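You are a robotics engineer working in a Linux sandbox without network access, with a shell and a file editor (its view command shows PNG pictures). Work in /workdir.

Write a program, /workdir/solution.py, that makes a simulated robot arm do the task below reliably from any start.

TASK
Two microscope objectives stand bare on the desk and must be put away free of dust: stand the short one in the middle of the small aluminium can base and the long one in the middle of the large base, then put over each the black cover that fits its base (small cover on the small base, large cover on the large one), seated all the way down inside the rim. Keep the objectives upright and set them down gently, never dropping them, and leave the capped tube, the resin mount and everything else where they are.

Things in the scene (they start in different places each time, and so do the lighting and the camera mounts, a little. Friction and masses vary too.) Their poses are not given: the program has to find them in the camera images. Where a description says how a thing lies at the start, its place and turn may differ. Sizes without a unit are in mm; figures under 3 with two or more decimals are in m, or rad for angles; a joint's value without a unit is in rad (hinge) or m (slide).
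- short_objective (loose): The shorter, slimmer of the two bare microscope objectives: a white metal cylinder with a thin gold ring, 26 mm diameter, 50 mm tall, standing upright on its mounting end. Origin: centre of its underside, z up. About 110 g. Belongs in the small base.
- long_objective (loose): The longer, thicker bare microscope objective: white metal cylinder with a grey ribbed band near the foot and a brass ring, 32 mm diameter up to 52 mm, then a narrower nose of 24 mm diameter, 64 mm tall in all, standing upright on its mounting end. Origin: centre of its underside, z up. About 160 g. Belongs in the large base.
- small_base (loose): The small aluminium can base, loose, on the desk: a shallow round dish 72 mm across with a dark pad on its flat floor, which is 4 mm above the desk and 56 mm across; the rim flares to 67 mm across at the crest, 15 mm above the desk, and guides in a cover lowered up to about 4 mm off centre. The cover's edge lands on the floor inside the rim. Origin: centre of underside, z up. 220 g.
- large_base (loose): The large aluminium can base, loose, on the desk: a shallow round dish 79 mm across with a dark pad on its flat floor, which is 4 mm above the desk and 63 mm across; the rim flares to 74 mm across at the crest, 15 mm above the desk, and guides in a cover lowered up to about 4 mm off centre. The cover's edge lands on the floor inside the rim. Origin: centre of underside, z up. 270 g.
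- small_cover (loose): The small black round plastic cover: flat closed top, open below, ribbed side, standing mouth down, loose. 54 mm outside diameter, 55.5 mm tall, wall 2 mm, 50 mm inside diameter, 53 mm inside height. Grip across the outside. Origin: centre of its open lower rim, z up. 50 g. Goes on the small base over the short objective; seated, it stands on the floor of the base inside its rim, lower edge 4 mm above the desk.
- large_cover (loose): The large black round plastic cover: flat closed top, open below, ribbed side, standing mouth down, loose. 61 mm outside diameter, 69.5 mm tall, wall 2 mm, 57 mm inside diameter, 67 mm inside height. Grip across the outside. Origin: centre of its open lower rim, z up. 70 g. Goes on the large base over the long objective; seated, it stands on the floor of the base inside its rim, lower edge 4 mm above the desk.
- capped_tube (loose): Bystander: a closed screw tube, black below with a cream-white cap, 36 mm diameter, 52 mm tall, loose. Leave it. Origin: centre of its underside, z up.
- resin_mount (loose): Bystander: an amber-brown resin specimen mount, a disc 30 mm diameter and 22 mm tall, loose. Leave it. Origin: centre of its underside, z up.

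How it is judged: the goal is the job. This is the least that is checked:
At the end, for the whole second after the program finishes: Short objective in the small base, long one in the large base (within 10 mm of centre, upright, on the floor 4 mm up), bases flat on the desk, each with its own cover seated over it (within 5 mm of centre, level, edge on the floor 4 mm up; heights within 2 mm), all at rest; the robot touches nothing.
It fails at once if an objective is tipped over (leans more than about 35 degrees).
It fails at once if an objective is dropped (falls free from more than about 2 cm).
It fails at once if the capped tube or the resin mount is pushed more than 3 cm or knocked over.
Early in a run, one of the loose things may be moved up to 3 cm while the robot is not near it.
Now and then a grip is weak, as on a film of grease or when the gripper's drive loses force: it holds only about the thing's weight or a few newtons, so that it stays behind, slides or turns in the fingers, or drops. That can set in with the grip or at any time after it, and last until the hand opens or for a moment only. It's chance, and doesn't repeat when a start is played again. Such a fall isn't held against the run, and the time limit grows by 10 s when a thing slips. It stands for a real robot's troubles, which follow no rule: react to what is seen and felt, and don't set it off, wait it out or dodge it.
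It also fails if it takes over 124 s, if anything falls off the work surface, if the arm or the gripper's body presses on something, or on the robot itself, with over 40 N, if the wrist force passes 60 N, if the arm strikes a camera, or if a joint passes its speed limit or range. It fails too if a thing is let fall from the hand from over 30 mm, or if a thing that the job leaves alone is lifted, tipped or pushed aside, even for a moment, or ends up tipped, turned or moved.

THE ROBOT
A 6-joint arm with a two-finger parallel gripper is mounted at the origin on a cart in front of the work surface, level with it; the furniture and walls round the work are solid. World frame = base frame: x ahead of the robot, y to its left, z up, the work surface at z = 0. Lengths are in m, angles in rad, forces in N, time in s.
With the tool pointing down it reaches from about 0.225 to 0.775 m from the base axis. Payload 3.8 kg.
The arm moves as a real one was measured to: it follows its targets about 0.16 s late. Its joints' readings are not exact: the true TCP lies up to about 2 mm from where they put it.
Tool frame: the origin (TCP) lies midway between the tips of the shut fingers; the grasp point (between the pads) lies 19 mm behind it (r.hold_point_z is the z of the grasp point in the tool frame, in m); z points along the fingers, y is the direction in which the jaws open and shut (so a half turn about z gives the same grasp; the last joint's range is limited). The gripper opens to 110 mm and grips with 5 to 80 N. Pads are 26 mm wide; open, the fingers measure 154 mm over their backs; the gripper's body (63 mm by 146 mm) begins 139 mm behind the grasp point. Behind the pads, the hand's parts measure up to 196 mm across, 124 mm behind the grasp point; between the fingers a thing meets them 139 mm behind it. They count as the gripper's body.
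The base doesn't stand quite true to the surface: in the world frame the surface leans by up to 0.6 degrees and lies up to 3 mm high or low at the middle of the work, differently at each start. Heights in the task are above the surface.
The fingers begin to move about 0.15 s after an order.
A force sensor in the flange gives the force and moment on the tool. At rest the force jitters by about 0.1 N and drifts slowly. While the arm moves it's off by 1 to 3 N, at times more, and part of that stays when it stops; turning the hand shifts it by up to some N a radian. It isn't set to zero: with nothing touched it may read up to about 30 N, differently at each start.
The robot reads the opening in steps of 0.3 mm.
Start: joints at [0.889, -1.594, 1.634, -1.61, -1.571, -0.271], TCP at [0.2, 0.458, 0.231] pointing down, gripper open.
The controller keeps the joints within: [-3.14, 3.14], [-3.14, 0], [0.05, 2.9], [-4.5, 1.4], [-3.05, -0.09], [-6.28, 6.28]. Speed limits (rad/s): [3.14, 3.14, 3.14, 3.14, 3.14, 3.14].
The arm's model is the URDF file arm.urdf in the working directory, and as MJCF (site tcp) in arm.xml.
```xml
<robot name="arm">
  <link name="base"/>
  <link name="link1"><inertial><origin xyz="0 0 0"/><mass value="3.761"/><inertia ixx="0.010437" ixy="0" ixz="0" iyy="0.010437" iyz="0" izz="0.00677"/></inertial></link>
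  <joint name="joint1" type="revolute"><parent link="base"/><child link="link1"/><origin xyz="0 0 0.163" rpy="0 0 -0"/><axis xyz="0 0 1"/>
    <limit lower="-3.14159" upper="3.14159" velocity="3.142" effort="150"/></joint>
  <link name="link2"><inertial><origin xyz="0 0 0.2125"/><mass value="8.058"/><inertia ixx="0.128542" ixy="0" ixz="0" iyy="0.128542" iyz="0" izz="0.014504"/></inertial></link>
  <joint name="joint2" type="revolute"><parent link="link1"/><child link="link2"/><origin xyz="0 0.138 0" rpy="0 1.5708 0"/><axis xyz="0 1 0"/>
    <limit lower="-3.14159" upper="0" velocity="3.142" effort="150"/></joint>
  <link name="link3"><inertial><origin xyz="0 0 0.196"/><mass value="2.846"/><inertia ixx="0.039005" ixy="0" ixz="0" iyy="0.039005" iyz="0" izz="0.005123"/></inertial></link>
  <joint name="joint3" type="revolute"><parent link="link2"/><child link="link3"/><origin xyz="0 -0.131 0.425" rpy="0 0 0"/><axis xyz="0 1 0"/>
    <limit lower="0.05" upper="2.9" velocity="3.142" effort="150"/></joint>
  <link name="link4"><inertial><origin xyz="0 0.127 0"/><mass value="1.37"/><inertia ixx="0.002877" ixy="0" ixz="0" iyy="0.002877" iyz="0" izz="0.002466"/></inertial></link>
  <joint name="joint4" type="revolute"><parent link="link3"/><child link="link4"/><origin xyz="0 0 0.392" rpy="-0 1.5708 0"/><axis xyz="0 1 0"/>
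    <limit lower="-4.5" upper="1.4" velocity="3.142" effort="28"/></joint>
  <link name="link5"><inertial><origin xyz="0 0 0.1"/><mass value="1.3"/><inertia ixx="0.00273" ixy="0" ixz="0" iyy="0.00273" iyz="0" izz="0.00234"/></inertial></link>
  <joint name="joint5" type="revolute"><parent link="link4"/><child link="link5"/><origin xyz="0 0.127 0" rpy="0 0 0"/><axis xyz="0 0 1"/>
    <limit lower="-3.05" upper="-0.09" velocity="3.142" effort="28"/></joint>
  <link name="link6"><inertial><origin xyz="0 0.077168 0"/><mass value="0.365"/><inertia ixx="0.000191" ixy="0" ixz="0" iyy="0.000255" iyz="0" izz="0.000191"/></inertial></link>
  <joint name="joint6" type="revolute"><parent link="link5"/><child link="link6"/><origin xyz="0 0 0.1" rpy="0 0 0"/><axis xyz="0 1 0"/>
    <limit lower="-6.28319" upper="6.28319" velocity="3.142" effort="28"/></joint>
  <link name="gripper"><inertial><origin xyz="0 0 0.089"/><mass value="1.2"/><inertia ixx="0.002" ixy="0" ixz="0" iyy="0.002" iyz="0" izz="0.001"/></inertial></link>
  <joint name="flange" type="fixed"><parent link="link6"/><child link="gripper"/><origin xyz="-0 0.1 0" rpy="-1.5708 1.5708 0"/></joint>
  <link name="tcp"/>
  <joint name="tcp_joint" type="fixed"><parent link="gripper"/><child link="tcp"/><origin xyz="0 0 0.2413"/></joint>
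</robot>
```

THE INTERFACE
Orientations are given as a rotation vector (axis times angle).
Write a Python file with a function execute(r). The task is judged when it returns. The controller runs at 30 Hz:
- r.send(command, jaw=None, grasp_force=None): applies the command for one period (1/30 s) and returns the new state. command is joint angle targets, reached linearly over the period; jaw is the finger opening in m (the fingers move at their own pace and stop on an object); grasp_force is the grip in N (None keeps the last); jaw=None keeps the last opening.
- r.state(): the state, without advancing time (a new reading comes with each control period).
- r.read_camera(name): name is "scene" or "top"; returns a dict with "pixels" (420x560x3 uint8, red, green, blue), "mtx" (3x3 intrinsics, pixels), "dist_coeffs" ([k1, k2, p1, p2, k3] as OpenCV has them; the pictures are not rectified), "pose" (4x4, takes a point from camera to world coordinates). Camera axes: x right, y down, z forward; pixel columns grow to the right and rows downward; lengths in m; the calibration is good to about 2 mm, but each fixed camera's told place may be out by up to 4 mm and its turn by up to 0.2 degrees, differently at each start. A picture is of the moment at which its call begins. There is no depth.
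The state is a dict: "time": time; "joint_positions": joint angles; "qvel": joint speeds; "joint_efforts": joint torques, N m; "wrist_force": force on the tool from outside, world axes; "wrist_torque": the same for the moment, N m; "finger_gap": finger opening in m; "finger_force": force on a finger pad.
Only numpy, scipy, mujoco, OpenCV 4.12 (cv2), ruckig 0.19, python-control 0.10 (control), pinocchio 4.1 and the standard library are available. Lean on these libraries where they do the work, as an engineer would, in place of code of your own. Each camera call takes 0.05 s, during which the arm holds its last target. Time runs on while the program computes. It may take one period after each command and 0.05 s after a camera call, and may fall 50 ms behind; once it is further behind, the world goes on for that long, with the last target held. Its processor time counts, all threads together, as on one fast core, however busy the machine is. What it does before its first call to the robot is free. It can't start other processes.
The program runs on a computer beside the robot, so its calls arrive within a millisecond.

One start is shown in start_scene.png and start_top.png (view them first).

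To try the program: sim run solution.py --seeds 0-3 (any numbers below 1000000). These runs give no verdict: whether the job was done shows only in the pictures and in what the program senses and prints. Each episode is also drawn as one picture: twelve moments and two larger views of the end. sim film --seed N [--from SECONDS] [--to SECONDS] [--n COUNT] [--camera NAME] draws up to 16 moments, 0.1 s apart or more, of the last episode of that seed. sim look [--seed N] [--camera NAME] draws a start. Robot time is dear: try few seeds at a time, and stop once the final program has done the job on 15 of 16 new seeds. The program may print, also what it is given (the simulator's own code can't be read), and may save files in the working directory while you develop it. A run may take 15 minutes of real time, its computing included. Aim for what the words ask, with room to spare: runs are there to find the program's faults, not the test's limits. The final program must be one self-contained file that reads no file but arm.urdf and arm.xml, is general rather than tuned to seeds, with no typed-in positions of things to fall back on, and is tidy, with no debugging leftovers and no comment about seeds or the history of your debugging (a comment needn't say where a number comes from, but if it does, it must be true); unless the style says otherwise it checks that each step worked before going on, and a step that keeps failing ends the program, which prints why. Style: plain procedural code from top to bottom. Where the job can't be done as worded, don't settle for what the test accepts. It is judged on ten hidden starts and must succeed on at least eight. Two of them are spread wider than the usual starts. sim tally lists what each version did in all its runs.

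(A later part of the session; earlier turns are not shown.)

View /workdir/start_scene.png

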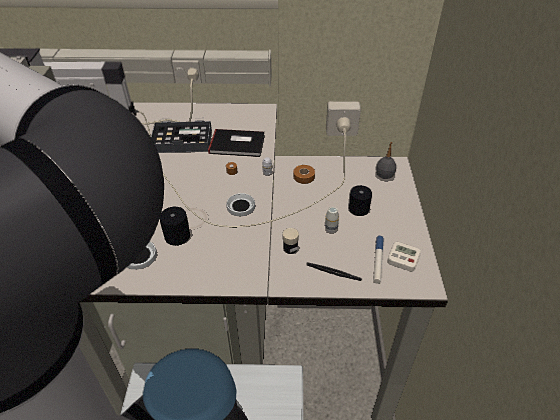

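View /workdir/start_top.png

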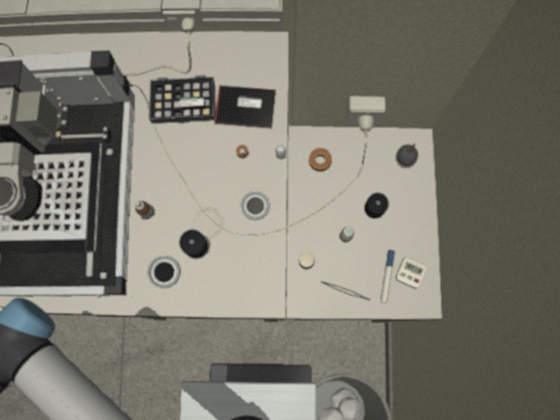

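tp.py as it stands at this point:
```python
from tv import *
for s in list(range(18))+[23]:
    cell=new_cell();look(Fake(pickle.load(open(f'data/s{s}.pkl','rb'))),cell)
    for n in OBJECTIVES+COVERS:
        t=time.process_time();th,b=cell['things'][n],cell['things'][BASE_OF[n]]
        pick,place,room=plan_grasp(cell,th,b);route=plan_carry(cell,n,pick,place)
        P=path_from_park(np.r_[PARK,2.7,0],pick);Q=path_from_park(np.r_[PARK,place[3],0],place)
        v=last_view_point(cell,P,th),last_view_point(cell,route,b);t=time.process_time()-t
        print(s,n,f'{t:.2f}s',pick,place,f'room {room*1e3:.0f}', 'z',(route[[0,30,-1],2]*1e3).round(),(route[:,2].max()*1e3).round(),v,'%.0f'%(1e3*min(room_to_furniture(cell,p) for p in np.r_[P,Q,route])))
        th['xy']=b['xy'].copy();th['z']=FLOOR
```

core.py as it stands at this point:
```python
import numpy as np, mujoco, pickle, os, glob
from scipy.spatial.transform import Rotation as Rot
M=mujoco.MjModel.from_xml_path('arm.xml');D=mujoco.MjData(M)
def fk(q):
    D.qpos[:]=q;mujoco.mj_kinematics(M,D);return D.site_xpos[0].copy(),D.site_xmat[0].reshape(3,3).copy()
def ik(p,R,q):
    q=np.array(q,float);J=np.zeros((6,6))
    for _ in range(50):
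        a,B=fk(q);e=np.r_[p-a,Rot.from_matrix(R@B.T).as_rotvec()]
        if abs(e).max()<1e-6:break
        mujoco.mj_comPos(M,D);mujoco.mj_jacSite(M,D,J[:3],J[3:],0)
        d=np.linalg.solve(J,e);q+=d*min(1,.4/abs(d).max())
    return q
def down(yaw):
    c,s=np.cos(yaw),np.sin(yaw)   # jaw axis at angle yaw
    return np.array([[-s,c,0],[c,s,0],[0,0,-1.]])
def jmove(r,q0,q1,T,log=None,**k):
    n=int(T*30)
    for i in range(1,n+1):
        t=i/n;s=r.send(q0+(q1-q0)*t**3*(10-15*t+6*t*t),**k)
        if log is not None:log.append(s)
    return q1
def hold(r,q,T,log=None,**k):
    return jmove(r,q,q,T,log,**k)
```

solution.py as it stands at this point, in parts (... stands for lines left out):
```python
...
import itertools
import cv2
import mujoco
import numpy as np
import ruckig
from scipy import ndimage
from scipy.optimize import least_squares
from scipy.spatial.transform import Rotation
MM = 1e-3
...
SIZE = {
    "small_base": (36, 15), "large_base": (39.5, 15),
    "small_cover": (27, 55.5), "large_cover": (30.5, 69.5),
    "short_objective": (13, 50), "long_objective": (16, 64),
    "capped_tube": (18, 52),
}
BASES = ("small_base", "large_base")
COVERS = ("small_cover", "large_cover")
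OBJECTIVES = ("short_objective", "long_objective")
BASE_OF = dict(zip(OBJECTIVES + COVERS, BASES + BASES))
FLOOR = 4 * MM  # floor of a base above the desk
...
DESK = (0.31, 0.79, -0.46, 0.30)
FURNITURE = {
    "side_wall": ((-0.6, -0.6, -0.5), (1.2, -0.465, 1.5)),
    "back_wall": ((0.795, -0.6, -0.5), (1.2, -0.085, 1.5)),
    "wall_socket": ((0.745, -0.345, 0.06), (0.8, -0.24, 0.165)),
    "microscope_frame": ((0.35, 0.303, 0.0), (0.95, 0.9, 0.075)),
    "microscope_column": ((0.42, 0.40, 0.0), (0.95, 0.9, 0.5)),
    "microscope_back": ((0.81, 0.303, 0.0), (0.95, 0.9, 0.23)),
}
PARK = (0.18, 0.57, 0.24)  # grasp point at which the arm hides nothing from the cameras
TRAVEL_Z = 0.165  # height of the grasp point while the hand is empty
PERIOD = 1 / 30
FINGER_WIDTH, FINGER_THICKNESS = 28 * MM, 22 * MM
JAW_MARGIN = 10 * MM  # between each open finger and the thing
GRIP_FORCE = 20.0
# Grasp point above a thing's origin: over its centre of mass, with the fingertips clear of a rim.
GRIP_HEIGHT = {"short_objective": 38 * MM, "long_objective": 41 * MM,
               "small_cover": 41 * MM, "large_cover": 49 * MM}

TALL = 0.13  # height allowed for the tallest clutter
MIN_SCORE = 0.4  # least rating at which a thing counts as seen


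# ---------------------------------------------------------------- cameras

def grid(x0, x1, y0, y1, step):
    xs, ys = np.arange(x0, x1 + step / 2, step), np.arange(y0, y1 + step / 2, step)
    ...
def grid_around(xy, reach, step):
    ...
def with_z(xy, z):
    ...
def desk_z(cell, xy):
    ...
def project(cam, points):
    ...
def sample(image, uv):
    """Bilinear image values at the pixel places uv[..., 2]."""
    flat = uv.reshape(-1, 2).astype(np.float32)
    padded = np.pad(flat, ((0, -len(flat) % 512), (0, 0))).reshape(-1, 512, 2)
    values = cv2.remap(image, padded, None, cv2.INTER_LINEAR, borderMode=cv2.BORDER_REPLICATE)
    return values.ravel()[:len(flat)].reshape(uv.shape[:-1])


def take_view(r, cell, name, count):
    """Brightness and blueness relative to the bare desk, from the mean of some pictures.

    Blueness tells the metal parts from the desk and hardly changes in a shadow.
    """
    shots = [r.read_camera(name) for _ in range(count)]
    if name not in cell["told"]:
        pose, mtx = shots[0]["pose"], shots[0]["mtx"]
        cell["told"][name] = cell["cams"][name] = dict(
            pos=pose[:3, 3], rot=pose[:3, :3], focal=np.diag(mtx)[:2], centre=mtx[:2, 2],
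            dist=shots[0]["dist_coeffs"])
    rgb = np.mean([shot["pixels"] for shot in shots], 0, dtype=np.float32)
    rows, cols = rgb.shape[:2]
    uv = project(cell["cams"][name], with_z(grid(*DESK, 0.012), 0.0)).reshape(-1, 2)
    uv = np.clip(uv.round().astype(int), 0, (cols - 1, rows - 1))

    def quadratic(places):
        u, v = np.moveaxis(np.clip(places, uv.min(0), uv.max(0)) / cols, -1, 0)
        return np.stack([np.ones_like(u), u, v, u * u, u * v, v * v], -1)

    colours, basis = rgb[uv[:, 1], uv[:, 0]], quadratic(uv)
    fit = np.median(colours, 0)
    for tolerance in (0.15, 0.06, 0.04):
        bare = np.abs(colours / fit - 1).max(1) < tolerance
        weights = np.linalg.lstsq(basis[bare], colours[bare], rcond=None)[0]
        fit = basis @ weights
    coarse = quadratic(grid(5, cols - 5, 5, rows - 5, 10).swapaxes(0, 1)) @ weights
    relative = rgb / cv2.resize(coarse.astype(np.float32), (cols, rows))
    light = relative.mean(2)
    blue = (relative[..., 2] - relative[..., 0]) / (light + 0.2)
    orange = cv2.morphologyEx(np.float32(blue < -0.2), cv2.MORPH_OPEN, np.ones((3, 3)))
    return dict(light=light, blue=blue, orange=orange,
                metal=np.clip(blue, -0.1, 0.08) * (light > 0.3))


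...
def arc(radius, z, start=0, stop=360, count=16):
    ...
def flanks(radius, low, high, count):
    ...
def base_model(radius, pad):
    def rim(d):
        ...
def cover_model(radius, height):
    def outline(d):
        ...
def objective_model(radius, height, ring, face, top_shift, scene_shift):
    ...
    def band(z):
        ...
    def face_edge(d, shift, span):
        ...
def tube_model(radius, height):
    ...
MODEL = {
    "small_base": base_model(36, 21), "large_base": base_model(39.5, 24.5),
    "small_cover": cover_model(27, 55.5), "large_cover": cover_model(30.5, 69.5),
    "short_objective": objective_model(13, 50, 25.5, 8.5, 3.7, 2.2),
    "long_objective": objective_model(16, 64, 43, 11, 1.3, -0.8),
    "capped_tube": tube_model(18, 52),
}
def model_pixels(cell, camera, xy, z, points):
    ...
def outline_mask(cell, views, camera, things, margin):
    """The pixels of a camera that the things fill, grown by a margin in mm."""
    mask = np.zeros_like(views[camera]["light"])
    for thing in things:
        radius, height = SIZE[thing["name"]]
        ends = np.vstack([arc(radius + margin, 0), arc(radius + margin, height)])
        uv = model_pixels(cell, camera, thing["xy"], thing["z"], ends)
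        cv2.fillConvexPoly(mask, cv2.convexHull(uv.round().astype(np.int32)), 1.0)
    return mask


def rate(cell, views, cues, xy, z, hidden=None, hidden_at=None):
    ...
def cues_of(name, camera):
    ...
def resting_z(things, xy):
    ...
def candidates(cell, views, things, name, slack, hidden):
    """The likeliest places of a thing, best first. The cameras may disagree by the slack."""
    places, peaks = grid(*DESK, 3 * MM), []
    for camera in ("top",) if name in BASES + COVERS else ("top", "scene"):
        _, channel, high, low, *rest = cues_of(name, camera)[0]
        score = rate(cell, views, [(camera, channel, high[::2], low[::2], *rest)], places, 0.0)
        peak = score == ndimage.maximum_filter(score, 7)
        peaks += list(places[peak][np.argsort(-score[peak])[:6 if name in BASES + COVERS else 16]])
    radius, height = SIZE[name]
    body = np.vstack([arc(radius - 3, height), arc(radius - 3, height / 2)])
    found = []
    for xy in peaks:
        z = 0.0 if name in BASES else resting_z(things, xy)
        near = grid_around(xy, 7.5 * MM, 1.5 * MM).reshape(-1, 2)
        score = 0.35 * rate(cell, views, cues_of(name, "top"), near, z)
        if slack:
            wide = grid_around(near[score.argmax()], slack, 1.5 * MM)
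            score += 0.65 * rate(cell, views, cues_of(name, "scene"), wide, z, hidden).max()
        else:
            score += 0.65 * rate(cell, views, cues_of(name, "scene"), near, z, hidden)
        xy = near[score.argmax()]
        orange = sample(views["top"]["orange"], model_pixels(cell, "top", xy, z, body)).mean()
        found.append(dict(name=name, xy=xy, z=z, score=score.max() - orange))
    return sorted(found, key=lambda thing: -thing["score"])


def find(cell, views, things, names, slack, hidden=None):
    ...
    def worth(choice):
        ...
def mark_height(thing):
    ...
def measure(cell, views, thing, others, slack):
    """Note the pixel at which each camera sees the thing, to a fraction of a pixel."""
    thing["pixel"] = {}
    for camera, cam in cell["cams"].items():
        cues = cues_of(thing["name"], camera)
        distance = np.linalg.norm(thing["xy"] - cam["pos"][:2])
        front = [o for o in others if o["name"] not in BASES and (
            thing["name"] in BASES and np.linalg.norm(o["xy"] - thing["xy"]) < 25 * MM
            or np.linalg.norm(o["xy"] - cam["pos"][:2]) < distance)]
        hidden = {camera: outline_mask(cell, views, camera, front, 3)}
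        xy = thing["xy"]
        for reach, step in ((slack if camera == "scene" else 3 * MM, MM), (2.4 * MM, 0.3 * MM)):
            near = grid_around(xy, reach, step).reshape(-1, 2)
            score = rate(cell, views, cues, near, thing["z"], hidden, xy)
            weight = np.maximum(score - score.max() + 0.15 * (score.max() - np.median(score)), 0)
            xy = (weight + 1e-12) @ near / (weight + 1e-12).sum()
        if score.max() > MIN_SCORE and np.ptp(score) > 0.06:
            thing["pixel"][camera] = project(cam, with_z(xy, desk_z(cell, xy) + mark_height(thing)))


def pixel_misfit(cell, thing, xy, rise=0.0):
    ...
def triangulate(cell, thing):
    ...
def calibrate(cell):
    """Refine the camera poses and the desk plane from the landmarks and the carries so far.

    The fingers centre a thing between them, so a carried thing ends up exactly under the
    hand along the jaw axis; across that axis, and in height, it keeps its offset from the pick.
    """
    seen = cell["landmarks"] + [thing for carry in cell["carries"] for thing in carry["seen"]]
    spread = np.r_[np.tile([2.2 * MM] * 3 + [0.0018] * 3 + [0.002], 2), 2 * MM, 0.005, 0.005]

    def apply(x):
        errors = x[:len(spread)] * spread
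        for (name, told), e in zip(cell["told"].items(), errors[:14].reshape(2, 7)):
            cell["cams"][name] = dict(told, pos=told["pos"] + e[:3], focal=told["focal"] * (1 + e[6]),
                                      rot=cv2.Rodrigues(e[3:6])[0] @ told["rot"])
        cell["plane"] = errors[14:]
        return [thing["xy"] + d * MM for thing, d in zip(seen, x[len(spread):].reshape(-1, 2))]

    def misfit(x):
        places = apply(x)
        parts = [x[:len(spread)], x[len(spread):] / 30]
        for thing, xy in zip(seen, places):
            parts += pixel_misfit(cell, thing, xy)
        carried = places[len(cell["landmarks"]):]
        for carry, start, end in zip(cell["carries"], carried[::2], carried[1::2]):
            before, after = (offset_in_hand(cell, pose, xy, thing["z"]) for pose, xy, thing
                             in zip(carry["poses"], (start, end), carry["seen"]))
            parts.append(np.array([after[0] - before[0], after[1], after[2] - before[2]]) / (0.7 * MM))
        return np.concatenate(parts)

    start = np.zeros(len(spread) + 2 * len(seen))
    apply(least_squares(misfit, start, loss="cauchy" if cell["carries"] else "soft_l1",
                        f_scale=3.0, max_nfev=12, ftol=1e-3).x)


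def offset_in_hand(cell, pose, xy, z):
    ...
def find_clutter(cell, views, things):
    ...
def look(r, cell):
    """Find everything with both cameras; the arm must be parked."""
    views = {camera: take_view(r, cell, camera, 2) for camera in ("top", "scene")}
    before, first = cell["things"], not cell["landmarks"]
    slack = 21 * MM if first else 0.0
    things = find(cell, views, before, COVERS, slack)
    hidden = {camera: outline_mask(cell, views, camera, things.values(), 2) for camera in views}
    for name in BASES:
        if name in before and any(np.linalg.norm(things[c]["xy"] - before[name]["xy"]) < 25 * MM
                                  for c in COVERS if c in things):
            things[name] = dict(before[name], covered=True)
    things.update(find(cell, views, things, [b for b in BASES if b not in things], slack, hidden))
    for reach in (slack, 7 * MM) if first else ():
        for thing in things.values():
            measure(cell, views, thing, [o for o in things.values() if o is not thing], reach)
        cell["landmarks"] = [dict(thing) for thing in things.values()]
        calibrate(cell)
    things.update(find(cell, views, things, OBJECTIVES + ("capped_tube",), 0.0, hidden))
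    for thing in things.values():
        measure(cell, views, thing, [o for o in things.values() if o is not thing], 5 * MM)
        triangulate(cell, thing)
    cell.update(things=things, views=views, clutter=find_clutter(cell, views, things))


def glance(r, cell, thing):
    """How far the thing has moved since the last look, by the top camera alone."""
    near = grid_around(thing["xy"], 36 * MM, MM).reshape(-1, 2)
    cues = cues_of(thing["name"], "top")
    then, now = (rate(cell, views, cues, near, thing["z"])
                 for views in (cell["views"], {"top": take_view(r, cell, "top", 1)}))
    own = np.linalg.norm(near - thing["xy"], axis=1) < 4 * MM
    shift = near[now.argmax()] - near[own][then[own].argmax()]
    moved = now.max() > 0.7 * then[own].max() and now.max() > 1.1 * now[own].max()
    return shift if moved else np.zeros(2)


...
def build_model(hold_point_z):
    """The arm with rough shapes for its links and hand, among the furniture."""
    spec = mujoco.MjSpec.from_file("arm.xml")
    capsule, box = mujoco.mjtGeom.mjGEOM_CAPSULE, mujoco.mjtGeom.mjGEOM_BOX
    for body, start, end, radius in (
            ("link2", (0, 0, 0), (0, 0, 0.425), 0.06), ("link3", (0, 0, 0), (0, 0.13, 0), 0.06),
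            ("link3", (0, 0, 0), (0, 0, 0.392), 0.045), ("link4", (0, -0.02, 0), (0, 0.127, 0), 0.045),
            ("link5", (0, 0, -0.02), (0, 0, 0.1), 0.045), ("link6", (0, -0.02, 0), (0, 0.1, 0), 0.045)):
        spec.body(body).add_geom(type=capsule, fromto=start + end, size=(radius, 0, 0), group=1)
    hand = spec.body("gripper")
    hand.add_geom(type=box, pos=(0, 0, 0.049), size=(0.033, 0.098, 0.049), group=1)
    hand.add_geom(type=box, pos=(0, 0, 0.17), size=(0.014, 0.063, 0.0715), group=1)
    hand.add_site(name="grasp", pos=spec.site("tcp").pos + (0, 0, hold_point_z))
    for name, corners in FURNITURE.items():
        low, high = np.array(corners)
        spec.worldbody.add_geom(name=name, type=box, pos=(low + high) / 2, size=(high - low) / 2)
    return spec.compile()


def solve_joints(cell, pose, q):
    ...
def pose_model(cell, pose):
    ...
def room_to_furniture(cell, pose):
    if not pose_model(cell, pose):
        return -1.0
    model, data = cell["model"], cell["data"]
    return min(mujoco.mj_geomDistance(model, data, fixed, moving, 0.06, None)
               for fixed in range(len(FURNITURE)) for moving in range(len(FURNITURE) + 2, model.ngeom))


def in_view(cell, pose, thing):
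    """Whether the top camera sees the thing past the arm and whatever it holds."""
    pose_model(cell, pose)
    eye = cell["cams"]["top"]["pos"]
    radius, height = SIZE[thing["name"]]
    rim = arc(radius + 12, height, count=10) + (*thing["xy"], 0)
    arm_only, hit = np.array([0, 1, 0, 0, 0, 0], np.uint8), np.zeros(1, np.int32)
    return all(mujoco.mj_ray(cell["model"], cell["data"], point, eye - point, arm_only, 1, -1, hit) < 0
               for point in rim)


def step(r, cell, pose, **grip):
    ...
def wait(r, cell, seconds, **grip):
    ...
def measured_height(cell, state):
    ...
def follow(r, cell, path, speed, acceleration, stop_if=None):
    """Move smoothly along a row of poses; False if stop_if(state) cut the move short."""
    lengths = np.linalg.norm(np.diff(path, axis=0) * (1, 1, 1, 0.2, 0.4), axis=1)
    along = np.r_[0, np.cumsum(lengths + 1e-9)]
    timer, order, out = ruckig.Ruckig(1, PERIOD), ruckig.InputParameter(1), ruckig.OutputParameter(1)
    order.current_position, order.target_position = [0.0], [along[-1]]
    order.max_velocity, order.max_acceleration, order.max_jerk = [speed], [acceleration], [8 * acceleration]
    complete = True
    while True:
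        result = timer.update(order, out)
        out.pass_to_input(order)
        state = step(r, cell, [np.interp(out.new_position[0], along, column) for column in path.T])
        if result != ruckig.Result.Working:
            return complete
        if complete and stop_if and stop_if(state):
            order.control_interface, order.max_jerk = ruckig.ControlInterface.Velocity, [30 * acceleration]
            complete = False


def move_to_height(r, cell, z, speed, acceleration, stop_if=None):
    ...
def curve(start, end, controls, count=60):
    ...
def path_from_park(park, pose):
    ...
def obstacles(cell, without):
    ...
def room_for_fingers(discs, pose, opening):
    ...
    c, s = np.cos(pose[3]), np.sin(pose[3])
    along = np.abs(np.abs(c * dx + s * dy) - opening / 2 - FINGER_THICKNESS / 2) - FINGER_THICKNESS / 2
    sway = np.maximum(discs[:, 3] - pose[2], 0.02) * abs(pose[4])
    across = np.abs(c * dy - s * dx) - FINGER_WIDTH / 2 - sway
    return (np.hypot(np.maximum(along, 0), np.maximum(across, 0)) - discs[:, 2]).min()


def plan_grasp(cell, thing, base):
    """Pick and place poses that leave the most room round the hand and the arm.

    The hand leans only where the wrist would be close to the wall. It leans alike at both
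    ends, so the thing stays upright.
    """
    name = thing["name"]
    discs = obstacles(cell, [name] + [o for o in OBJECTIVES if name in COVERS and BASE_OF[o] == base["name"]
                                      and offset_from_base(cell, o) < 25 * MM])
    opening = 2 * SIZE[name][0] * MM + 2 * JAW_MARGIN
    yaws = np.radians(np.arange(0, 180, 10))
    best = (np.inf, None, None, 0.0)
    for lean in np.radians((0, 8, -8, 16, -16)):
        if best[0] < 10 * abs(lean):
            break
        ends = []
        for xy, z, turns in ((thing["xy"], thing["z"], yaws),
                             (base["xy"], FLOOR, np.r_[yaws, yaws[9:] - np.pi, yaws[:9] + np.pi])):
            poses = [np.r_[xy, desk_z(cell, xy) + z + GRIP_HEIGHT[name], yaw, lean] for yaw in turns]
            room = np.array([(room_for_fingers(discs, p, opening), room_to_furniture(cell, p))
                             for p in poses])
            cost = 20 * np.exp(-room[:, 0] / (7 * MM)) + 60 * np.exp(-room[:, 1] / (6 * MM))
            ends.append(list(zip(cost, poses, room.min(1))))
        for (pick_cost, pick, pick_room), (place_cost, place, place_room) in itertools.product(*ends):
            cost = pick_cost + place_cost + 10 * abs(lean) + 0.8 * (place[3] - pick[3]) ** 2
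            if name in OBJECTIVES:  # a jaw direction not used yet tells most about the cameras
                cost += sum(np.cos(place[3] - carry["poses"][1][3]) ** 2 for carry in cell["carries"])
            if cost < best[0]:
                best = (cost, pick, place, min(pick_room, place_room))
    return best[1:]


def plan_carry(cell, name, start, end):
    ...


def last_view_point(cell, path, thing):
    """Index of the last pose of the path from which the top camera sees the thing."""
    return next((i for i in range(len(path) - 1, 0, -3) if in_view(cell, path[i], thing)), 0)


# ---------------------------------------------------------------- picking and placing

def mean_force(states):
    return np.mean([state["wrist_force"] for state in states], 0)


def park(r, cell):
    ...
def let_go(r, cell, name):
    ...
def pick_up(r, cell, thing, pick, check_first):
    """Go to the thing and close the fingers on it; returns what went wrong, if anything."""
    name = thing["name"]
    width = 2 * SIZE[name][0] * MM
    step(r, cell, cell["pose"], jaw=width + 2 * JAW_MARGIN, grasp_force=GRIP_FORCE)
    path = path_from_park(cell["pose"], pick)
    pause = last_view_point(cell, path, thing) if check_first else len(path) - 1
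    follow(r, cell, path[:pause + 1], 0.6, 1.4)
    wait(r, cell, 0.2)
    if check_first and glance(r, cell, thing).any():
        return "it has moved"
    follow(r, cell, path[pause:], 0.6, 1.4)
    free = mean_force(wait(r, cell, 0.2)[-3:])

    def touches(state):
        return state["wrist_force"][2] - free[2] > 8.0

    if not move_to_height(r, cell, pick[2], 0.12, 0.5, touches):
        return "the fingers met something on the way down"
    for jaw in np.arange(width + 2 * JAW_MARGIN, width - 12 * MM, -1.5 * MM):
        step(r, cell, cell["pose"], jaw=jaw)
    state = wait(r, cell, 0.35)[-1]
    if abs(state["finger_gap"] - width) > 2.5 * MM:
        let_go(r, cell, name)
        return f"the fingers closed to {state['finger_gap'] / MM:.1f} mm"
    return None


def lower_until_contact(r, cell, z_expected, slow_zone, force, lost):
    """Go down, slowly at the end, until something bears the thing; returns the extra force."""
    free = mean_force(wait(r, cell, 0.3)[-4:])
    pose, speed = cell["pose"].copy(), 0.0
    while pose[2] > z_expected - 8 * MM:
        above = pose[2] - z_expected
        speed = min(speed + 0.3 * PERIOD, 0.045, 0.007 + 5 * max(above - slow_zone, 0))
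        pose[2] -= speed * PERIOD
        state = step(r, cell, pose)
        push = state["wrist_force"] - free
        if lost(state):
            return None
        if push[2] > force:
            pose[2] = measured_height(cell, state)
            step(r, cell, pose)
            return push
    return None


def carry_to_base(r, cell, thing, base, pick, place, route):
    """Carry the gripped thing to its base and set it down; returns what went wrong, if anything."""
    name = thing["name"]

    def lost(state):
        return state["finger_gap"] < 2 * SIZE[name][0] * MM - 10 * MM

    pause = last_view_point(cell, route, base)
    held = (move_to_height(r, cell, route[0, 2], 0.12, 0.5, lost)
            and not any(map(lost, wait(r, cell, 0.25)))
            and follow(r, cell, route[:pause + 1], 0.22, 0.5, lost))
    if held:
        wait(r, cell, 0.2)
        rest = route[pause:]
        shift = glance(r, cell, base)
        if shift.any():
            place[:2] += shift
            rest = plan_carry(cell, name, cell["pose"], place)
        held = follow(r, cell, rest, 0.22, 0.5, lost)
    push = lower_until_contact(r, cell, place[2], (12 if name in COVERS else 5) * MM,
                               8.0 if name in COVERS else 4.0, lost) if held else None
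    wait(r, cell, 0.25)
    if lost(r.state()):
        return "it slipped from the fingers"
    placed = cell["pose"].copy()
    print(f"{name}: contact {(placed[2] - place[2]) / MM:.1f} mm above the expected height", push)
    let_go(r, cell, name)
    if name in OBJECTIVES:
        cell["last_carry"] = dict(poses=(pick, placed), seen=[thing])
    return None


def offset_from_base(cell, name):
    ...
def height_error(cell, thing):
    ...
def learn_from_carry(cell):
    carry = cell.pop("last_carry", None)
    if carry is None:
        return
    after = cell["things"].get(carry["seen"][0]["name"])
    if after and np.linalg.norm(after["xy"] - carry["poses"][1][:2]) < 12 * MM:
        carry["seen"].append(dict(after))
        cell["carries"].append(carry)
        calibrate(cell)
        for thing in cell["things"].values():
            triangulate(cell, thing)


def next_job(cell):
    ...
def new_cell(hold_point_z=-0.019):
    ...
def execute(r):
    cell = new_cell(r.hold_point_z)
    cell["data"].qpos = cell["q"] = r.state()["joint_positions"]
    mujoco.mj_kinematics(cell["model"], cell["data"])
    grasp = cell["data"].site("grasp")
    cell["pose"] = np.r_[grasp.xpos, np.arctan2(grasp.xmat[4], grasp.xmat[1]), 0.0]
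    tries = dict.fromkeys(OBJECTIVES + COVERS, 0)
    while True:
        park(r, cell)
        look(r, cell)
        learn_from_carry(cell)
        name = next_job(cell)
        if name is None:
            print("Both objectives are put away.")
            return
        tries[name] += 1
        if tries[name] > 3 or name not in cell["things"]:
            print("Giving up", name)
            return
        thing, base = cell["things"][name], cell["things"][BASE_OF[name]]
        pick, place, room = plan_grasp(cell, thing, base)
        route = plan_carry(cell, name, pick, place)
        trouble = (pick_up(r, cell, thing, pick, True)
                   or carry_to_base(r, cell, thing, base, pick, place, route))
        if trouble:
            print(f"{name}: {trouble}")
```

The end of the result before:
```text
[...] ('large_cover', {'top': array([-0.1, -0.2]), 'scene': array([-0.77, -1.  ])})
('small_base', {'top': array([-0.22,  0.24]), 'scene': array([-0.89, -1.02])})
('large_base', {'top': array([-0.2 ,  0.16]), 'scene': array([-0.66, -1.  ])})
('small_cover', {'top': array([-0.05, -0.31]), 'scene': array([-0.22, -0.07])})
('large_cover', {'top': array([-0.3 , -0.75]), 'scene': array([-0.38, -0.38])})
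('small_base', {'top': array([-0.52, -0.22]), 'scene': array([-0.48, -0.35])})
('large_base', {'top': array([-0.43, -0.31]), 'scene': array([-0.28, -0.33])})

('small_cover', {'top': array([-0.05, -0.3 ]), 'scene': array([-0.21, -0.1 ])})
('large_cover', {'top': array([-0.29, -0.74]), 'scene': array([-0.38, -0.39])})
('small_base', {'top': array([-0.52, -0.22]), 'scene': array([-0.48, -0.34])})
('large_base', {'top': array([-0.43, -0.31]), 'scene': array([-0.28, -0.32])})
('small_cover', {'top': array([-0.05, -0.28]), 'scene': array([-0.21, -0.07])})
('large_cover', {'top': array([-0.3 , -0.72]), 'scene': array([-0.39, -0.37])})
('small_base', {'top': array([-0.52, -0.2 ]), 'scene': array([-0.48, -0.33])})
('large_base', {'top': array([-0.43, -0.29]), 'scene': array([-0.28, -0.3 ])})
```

```bash
cd /workdir; python3 -c "
import cv2,pickle,numpy as np
for s in range(1,10):
    d=pickle.load(open(f'data/s{s}.pkl','rb'));a=cv2.imread(f'pics/look_{s}.png')[120:310,130:440].astype(float);b=d['top'][0]['pixels'][120:310,130:440,::-1]
    m=cv2.blur(np.abs(a-b).mean(2),(3,3));print(s,m.max(),np.unravel_index(m.argmax(),m.shape))
"
```

```text
1 7.407407407407407 (np.int64(146), np.int64(152))
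2 9.592592592592592 (np.int64(38), np.int64(102))
3 112.22222222222224 (np.int64(189), np.int64(17))
4 12.33333333333334 (np.int64(168), np.int64(5))
5 9.407407407407407 (np.int64(72), np.int64(260))
6 4.9259259259259265 (np.int64(134), np.int64(64))
7 11.962962962962958 (np.int64(188), np.int64(27))
8 146.77777777777777 (np.int64(151), np.int64(45))
9 9.555555555555555 (np.int64(37), np.int64(91))
```

```bash
cd /workdir; python3 - <<'E'
s=open('solution.py').read()
def rep(a,b):
    global s
    assert a in s,a
    s=s.replace(a,b)
rep('def take_view(r, cell, name, count):','def make_view(cell, name, shots):')
rep('''    shots = [r.read_camera(name) for _ in range(count)]
''','')
rep('''    views = {camera: take_view(r, cell, camera, 2) for camera in ("top", "scene")}
''','''    for _ in range(3):  # again if anything moves meanwhile
        shots = [r.read_camera(camera) for camera in ("top", "scene", "scene", "top")]
        if cv2.blur(cv2.absdiff(shots[0]["pixels"], shots[3]["pixels"]), (3, 3)).max() < 30:
            break
    views = {"top": make_view(cell, "top", shots[::3]), "scene": make_view(cell, "scene", shots[1:3])}
''')
rep('''def glance(r, cell, thing):
    """How far the thing has moved since the last look, by the top camera alone."""
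''','''def glance(r, cell, thing, camera):
    """How far one camera sees the thing to have moved since the last look."""
    if camera is None:
        return np.zeros(2)
    wait(r, cell, 0.2)
''')
rep('''cues_of(thing["name"], "top")
    then''','''cues_of(thing["name"], camera)
    then''')
rep('{"top": take_view(r, cell, "top", 1)}','{camera: make_view(cell, camera, [r.read_camera(camera)])}')
a=s.index('    hand = spec.body("gripper")');b=s.index('    hand.add_site')
s=s[:a]+'    hand = spec.body("gripper")\n'+s[b:]
rep('''("link6", (0, -0.02, 0), (0, 0.1, 0), 0.045)):''','''("link6", (0, -0.02, 0), (0, 0.1, 0), 0.045),
            ("gripper", (0, -0.06, 0.02), (0, 0.06, 0.02), 0.036),
            ("gripper", (0, -0.07, 0.075), (0, 0.07, 0.075), 0.036),
            ("gripper", (0, -0.048, 0.1), (0, -0.048, 0.23), 0.017),
            ("gripper", (0, 0, 0.1), (0, 0, 0.22), 0.03),
            ("gripper", (0, 0.048, 0.1), (0, 0.048, 0.23), 0.017)):''')
rep('''def in_view(cell, pose, thing):
    """Whether the top camera sees''','''def in_view(cell, pose, thing, camera):
    """Whether a camera sees''')
rep('eye = cell["cams"]["top"]["pos"]','eye = cell["cams"][camera]["pos"]')
rep('rim = arc(radius + 12, height, count=10)','rim = arc(radius + 12, mark_height(thing) / MM, count=10)')
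rep('''    radius, height = SIZE[thing["name"]]
    rim''','''    radius = SIZE[thing["name"]][0]
    rim''')
a=s.index('    """Index of the last pose');b=s.index('# ---------------------------------------------------------------- picking')
s=s[:a]+'''    """Index of the last pose of the path at which a camera sees the thing, and that camera."""
    for i in range(len(path) - 1, -1, -2):
        for camera in thing["pixel"]:
            if in_view(cell, path[i], thing, camera):
                return i, camera
    return len(path) - 1, None


'''+s[b:]
rep('''    pause = last_view_point(cell, path, thing) if check_first else len(path) - 1
''','''    pause, camera = last_view_point(cell, path, thing) if check_first else (len(path) - 1, None)
''')
rep('''    wait(r, cell, 0.2)
    if check_first and glance(r, cell, thing).any():''','''    if glance(r, cell, thing, camera).any():''')
rep('pause = last_view_point(cell, route, base)','pause, camera = last_view_point(cell, route, base)')
rep('''        wait(r, cell, 0.2)
        rest =''','''        rest =''')
rep('glance(r, cell, base)','glance(r, cell, base, camera)')
rep('''    lengths = np.linalg.norm(np.diff(path''','''    if len(path) < 2:
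        return True
    lengths = np.linalg.norm(np.diff(path''')
rep('loss="cauchy" if cell["carries"] else "soft_l1"','loss="soft_l1"')
rep('MIN_SCORE = 0.4 ','MIN_SCORE = 0.36 ')
rep('''    places, peaks = grid(*DESK, 3 * MM), []''','''    places, peaks = grid(DESK[0], DESK[1] - 0.025, DESK[2] + 0.015, DESK[3] - 0.01, 3 * MM), []''')
open('solution.py','w').write(s)
E
python3 tp.py | awk '{print $1,$2,$(NF-4),$(NF-3),$(NF-2),$(NF-1),$NF}' | paste - - - -
cat > wrap.py <<'E'

# ---- development logging
import pickle as _pk, time as _tm
_execute=execute
class _R:
    def __init__(s,r): s.r=r;s.hold_point_z=r.hold_point_z;s.log=[];s.shots=[]
    def state(s): return s.r.state()
    def send(s,q,**k):
        st=s.r.send(q,**k);s.log.append((np.array(q),k,st));return st
    def read_camera(s,n):
        c=s.r.read_camera(n);s.shots.append((s.r.state()['time'],n,c));return c
def _trace(name,show):
    f=globals()[name]
    def g(*a,**k):
        out=f(*a,**k);m=show(out,*a)
        _ev.append((_cur[0].state()['time'],name))
        if m: print(f'[{_cur[0].state()["time"]:5.1f}] {name}',m)
        return out
    globals()[name]=g
_cur=[None];_ev=[];_cells=[]
def _l(o,r,c):
    _cells.append({k:_pk.loads(_pk.dumps(v)) for k,v in c.items() if k in('things','cams','told','plane','landmarks','carries','clutter','last_carry')})
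    return ' '.join(f"{n[0]}{n.split('_')[1][0]}:{t['score']:.2f}/{len(t['pixel'])}"+(f"(off {offset_from_base(c,n)*1e3:.1f},dz {height_error(c,t)*1e3:.1f})" if n in BASE_OF and offset_from_base(c,n)<.04 else '') for n,t in c['things'].items())
_trace('look',_l)
_trace('glance',lambda o,r,c,t,cam:f"{t['name']} {cam} {o}" if o.any() or cam is None else None)
_trace('plan_grasp',lambda o,c,t,*a:f"{t['name']} {o}")
_trace('lower_until_contact',lambda o,r,c,z,*a:f"{o} dz {(c['pose'][2]-z)*1e3:.1f}")
_trace('pick_up',lambda o,*a:o);_trace('let_go',lambda *a:None)
def execute(r):
    np.set_printoptions(precision=3,suppress=True,linewidth=200)
    w=_R(r);_cur[0]=w
    try: _execute(w)
    finally:
        k=int(abs(w.shots[0][2]['pose'][0,3])*1e8);print('key',k)
        _pk.dump(dict(log=w.log,shots=w.shots,ev=_ev,cells=_cells),open(f'data/r_{k}.pkl','wb'))
E
cat > run.sh <<'E'
cat solution.py wrap.py > dev.py; sim run dev.py --seeds $1 > out.txt; cat out.txt | grep -v -e '^  printed' | sed 's/(forces smoothed.*limit)//'
awk '/^seed [0-9]+:/{s=$2;sub(":","",s)} /key /{system("mv data/r_"$NF".pkl data/run"s".pkl")}' out.txt
E
bash run.sh 1
```

```text
0 short_objective ((59, 'scene'), (51, 'scene')) 25	0 long_objective ((37, 'top'), (57, 'scene')) 60	0 small_cover ((43, 'top'), (59, 'scene')) 26	0 large_cover ((59, 'scene'), (59, 'scene')) 60
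1 short_objective ((37, 'top'), (35, 'top')) 45	1 long_objective ((59, 'scene'), (41, 'scene')) 60	1 small_cover ((59, 'scene'), (59, 'scene')) 30	1 large_cover ((59, 'scene'), (59, 'scene')) 54
2 short_objective ((59, 'scene'), (59, 'scene')) 45	2 long_objective ((59, 'scene'), (59, 'scene')) 60	2 small_cover ((59, 'scene'), (59, 'scene')) 57	2 large_cover ((41, 'top'), (59, 'scene')) 60
3 short_objective ((35, 'top'), (59, 'scene')) 60	3 long_objective ((59, 'scene'), (53, 'scene')) 60	3 small_cover ((43, 'top'), (59, 'scene')) 60	3 large_cover ((29, 'top'), (59, 'scene')) 60
4 short_objective ((59, 'scene'), (25, 'top')) 29	4 long_objective ((59, 'scene'), (59, 'scene')) 22	4 small_cover ((59, 'scene'), (37, 'top')) 47	4 large_cover ((53, 'scene'), (59, 'scene')) 54
5 short_objective ((37, 'top'), (35, 'top')) 43	5 long_objective ((39, 'top'), (57, 'scene')) 60	5 small_cover ((59, 'scene'), (59, 'scene')) 38	5 large_cover ((59, 'scene'), (59, 'scene')) 30
6 short_objective ((59, 'scene'), (59, None)) 59	6 long_objective ((59, 'scene'), (59, None)) 30	6 small_cover ((43, 'top'), (59, 'scene')) 56	6 large_cover ((39, 'top'), (59, 'scene')) 30
7 short_objective ((59, 'scene'), (51, 'scene')) 21	7 long_objective ((37, 'top'), (47, 'scene')) 53	7 small_cover ((39, 'top'), (59, 'scene')) 60	7 large_cover ((59, 'scene'), (59, 'scene')) 21
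8 short_objective ((59, 'scene'), (53, 'scene')) 49	8 long_objective ((59, 'scene'), (59, 'scene')) 60	8 small_cover ((59, 'scene'), (51, 'scene')) 60	8 large_cover ((43, 'top'), (59, 'scene')) 60
9 short_objective ((59, 'scene'), (53, 'scene')) 60	9 long_objective ((43, 'top'), (3, 'scene')) 60	9 small_cover ((59, 'scene'), (59, 'scene')) 59	9 large_cover ((41, 'top'), (45, 'scene')) 52
10 short_objective ((59, 'scene'), (31, 'scene')) 60	10 long_objective ((41, 'top'), (59, 'scene')) 60	10 small_cover ((53, 'scene'), (59, 'scene')) 60	10 large_cover ((59, 'scene'), (59, 'scene')) 60
11 short_objective ((59, 'scene'), (59, 'scene')) 24	11 long_objective ((37, 'top'), (59, 'scene')) 60	11 small_cover ((59, 'scene'), (59, 'scene')) 24	11 large_cover ((41, 'top'), (59, 'scene')) 41
12 short_objective ((33, 'top'), (53, 'scene')) 17	12 long_objective ((59, 'scene'), (51, 'scene')) 32	12 small_cover ((59, 'scene'), (59, 'scene')) 29	12 large_cover ((59, 'scene'), (59, 'scene')) 60
13 short_objective ((59, 'scene'), (11, 'top')) 28	13 long_objective ((59, 'scene'), (43, 'scene')) 60	13 small_cover ((59, 'scene'), (59, 'scene')) 28	13 large_cover ((55, 'scene'), (59, 'scene')) 60
14 short_objective ((27, 'top'), (49, 'scene')) 60	14 long_objective ((41, 'top'), (59, 'scene')) 60	14 small_cover ((59, 'scene'), (59, 'scene')) 60	14 large_cover ((51, 'scene'), (59, 'scene')) 28
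15 short_objective ((59, 'scene'), (45, 'scene')) 60	15 long_objective ((59, 'scene'), (59, 'scene')) 56	15 small_cover ((59, 'scene'), (59, 'scene')) 59	15 large_cover ((55, 'scene'), (59, 'scene')) 60
16 short_objective ((43, 'top'), (43, 'scene')) 55	16 long_objective ((59, 'scene'), (45, 'scene')) 60	16 small_cover ((41, 'top'), (59, 'scene')) 35	16 large_cover ((55, 'scene'), (43, 'scene')) 60
17 short_objective ((59, 'scene'), (59, 'scene')) 46	17 long_objective ((59, 'scene'), (57, 'scene')) 54	17 small_cover ((59, 'scene'), (59, 'scene')) 60	17 large_cover ((43, 'top'), (59, None)) 60
23 short_objective ((59, 'scene'), (59, 'scene')) 49	23 long_objective ((35, 'top'), (59, None)) 59	23 small_cover ((59, 'scene'), (59, 'scene')) 39	23 large_cover ((59, 'scene'), (39, 'scene')) 46
seed 1: ran (46.06 s, 3.74 s of it while the program computed)
  peaks : {'wrist_N': 6.31, 'joint_speed': 1.0}
    [  2.0] look sc:0.84/2 lc:0.84/2 sb:0.76/2 lb:0.79/2 so:0.69/2 lo:0.73/2 ct:0.83/2
    [  2.0] plan_grasp short_objective (array([0.412, 0.216, 0.039, 2.967, 0.   ]), array([0.651, 0.071, 0.042, 2.967, 0.   ]), np.float64(0.057178791567435466))
    [  9.4] glance small_base top [-0.009 -0.018]
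    [ 13.1] lower_until_contact [-1.795  0.317  6.349] dz -1.0
    short_objective: contact -1.0 mm above the expected height [-1.795  0.317  6.349]
    [ 17.5] look sc:0.83/2 lc:0.84/2 sb:0.60/2 lb:0.77/2 so:0.61/2(off 1.3,dz -2.0) lo:0.73/2 ct:0.84/2
    [ 17.6] plan_grasp long_objective (array([ 0.598, -0.028,  0.041,  1.047,  0.   ]), array([ 0.558, -0.309,  0.045,  1.222,  0.   ]), np.float64(0.03150135346358861))
    [ 23.1] pick_up the fingers closed to 29.1 mm
    long_objective: the fingers closed to 29.1 mm
    [ 26.8] look sc:0.84/2 lc:0.84/2 sb:0.61/2 lb:0.78/2 so:0.61/2(off 1.2,dz -1.8) lo:0.69/2 ct:0.84/2
    [ 26.8] plan_grasp long_objective (array([ 0.599, -0.026,  0.041,  1.047,  0.   ]), array([ 0.558, -0.309,  0.045,  1.222,  0.   ]), np.float64(0.02962495377532502))
    [ 32.1] pick_up the fingers closed to 29.1 mm
    long_objective: the fingers closed to 29.1 mm
    [ 35.7] look sc:0.84/2 lc:0.85/2 sb:0.61/2 lb:0.78/2 so:0.61/2(off 1.5,dz -1.6) lo:0.73/2 ct:0.84/2
    [ 35.7] plan_grasp long_objective (array([ 0.6  , -0.025,  0.041,  1.047,  0.   ]), array([ 0.558, -0.309,  0.045,  1.222,  0.   ]), np.float64(0.028211408956203565))
    [ 41.0] pick_up the fingers closed to 29.1 mm
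    long_objective: the fingers closed to 29.1 mm
    [ 44.8] look sc:0.84/2 lc:0.84/2 sb:0.61/2 lb:0.78/2 so:0.60/2(off 1.6,dz -1.8) lo:0.67/2 ct:0.84/2
    Giving up long_objective
    key 27943919
seed 1 drawn, picture: /workdir/pics/film_45_1.png
1 run
```

View /workdir/pics/film_45_1.png

```bash
cd /workdir; cat > pl.py <<'E'
import sys,pickle,numpy as np,matplotlib;matplotlib.use('Agg');import matplotlib.pyplot as P
from core import fk
d=pickle.load(open(f'data/run{sys.argv[1]}.pkl','rb'));t0,t1=(float(sys.argv[2]),float(sys.argv[3])) if len(sys.argv)>2 else (0,200)
L=[l for l in d['log'] if t0<=l[2]['time']<=t1];g=lambda k:np.array([l[2][k] for l in L]);t=g('time')
f,a=P.subplots(6,1,figsize=(18,14),sharex=True)
a[0].plot(t,[fk(l[0])[0][2]*1e3 for l in L],t,[fk(q)[0][2]*1e3 for q in g('joint_positions')]);a[0].set_ylabel('z')
a[1].plot(t,g('wrist_force')-g('wrist_force')[0]);a[2].plot(t,g('wrist_torque')-g('wrist_torque')[0]);a[3].plot(t,g('finger_gap')*1e3,'.-');a[4].plot(t,g('finger_force'));a[5].plot(t,g('qvel'))
for x in a:x.grid()
P.tight_layout();P.savefig('m.png',dpi=90)
E
python3 pl.py 1 0 27
```

View /workdir/m.png

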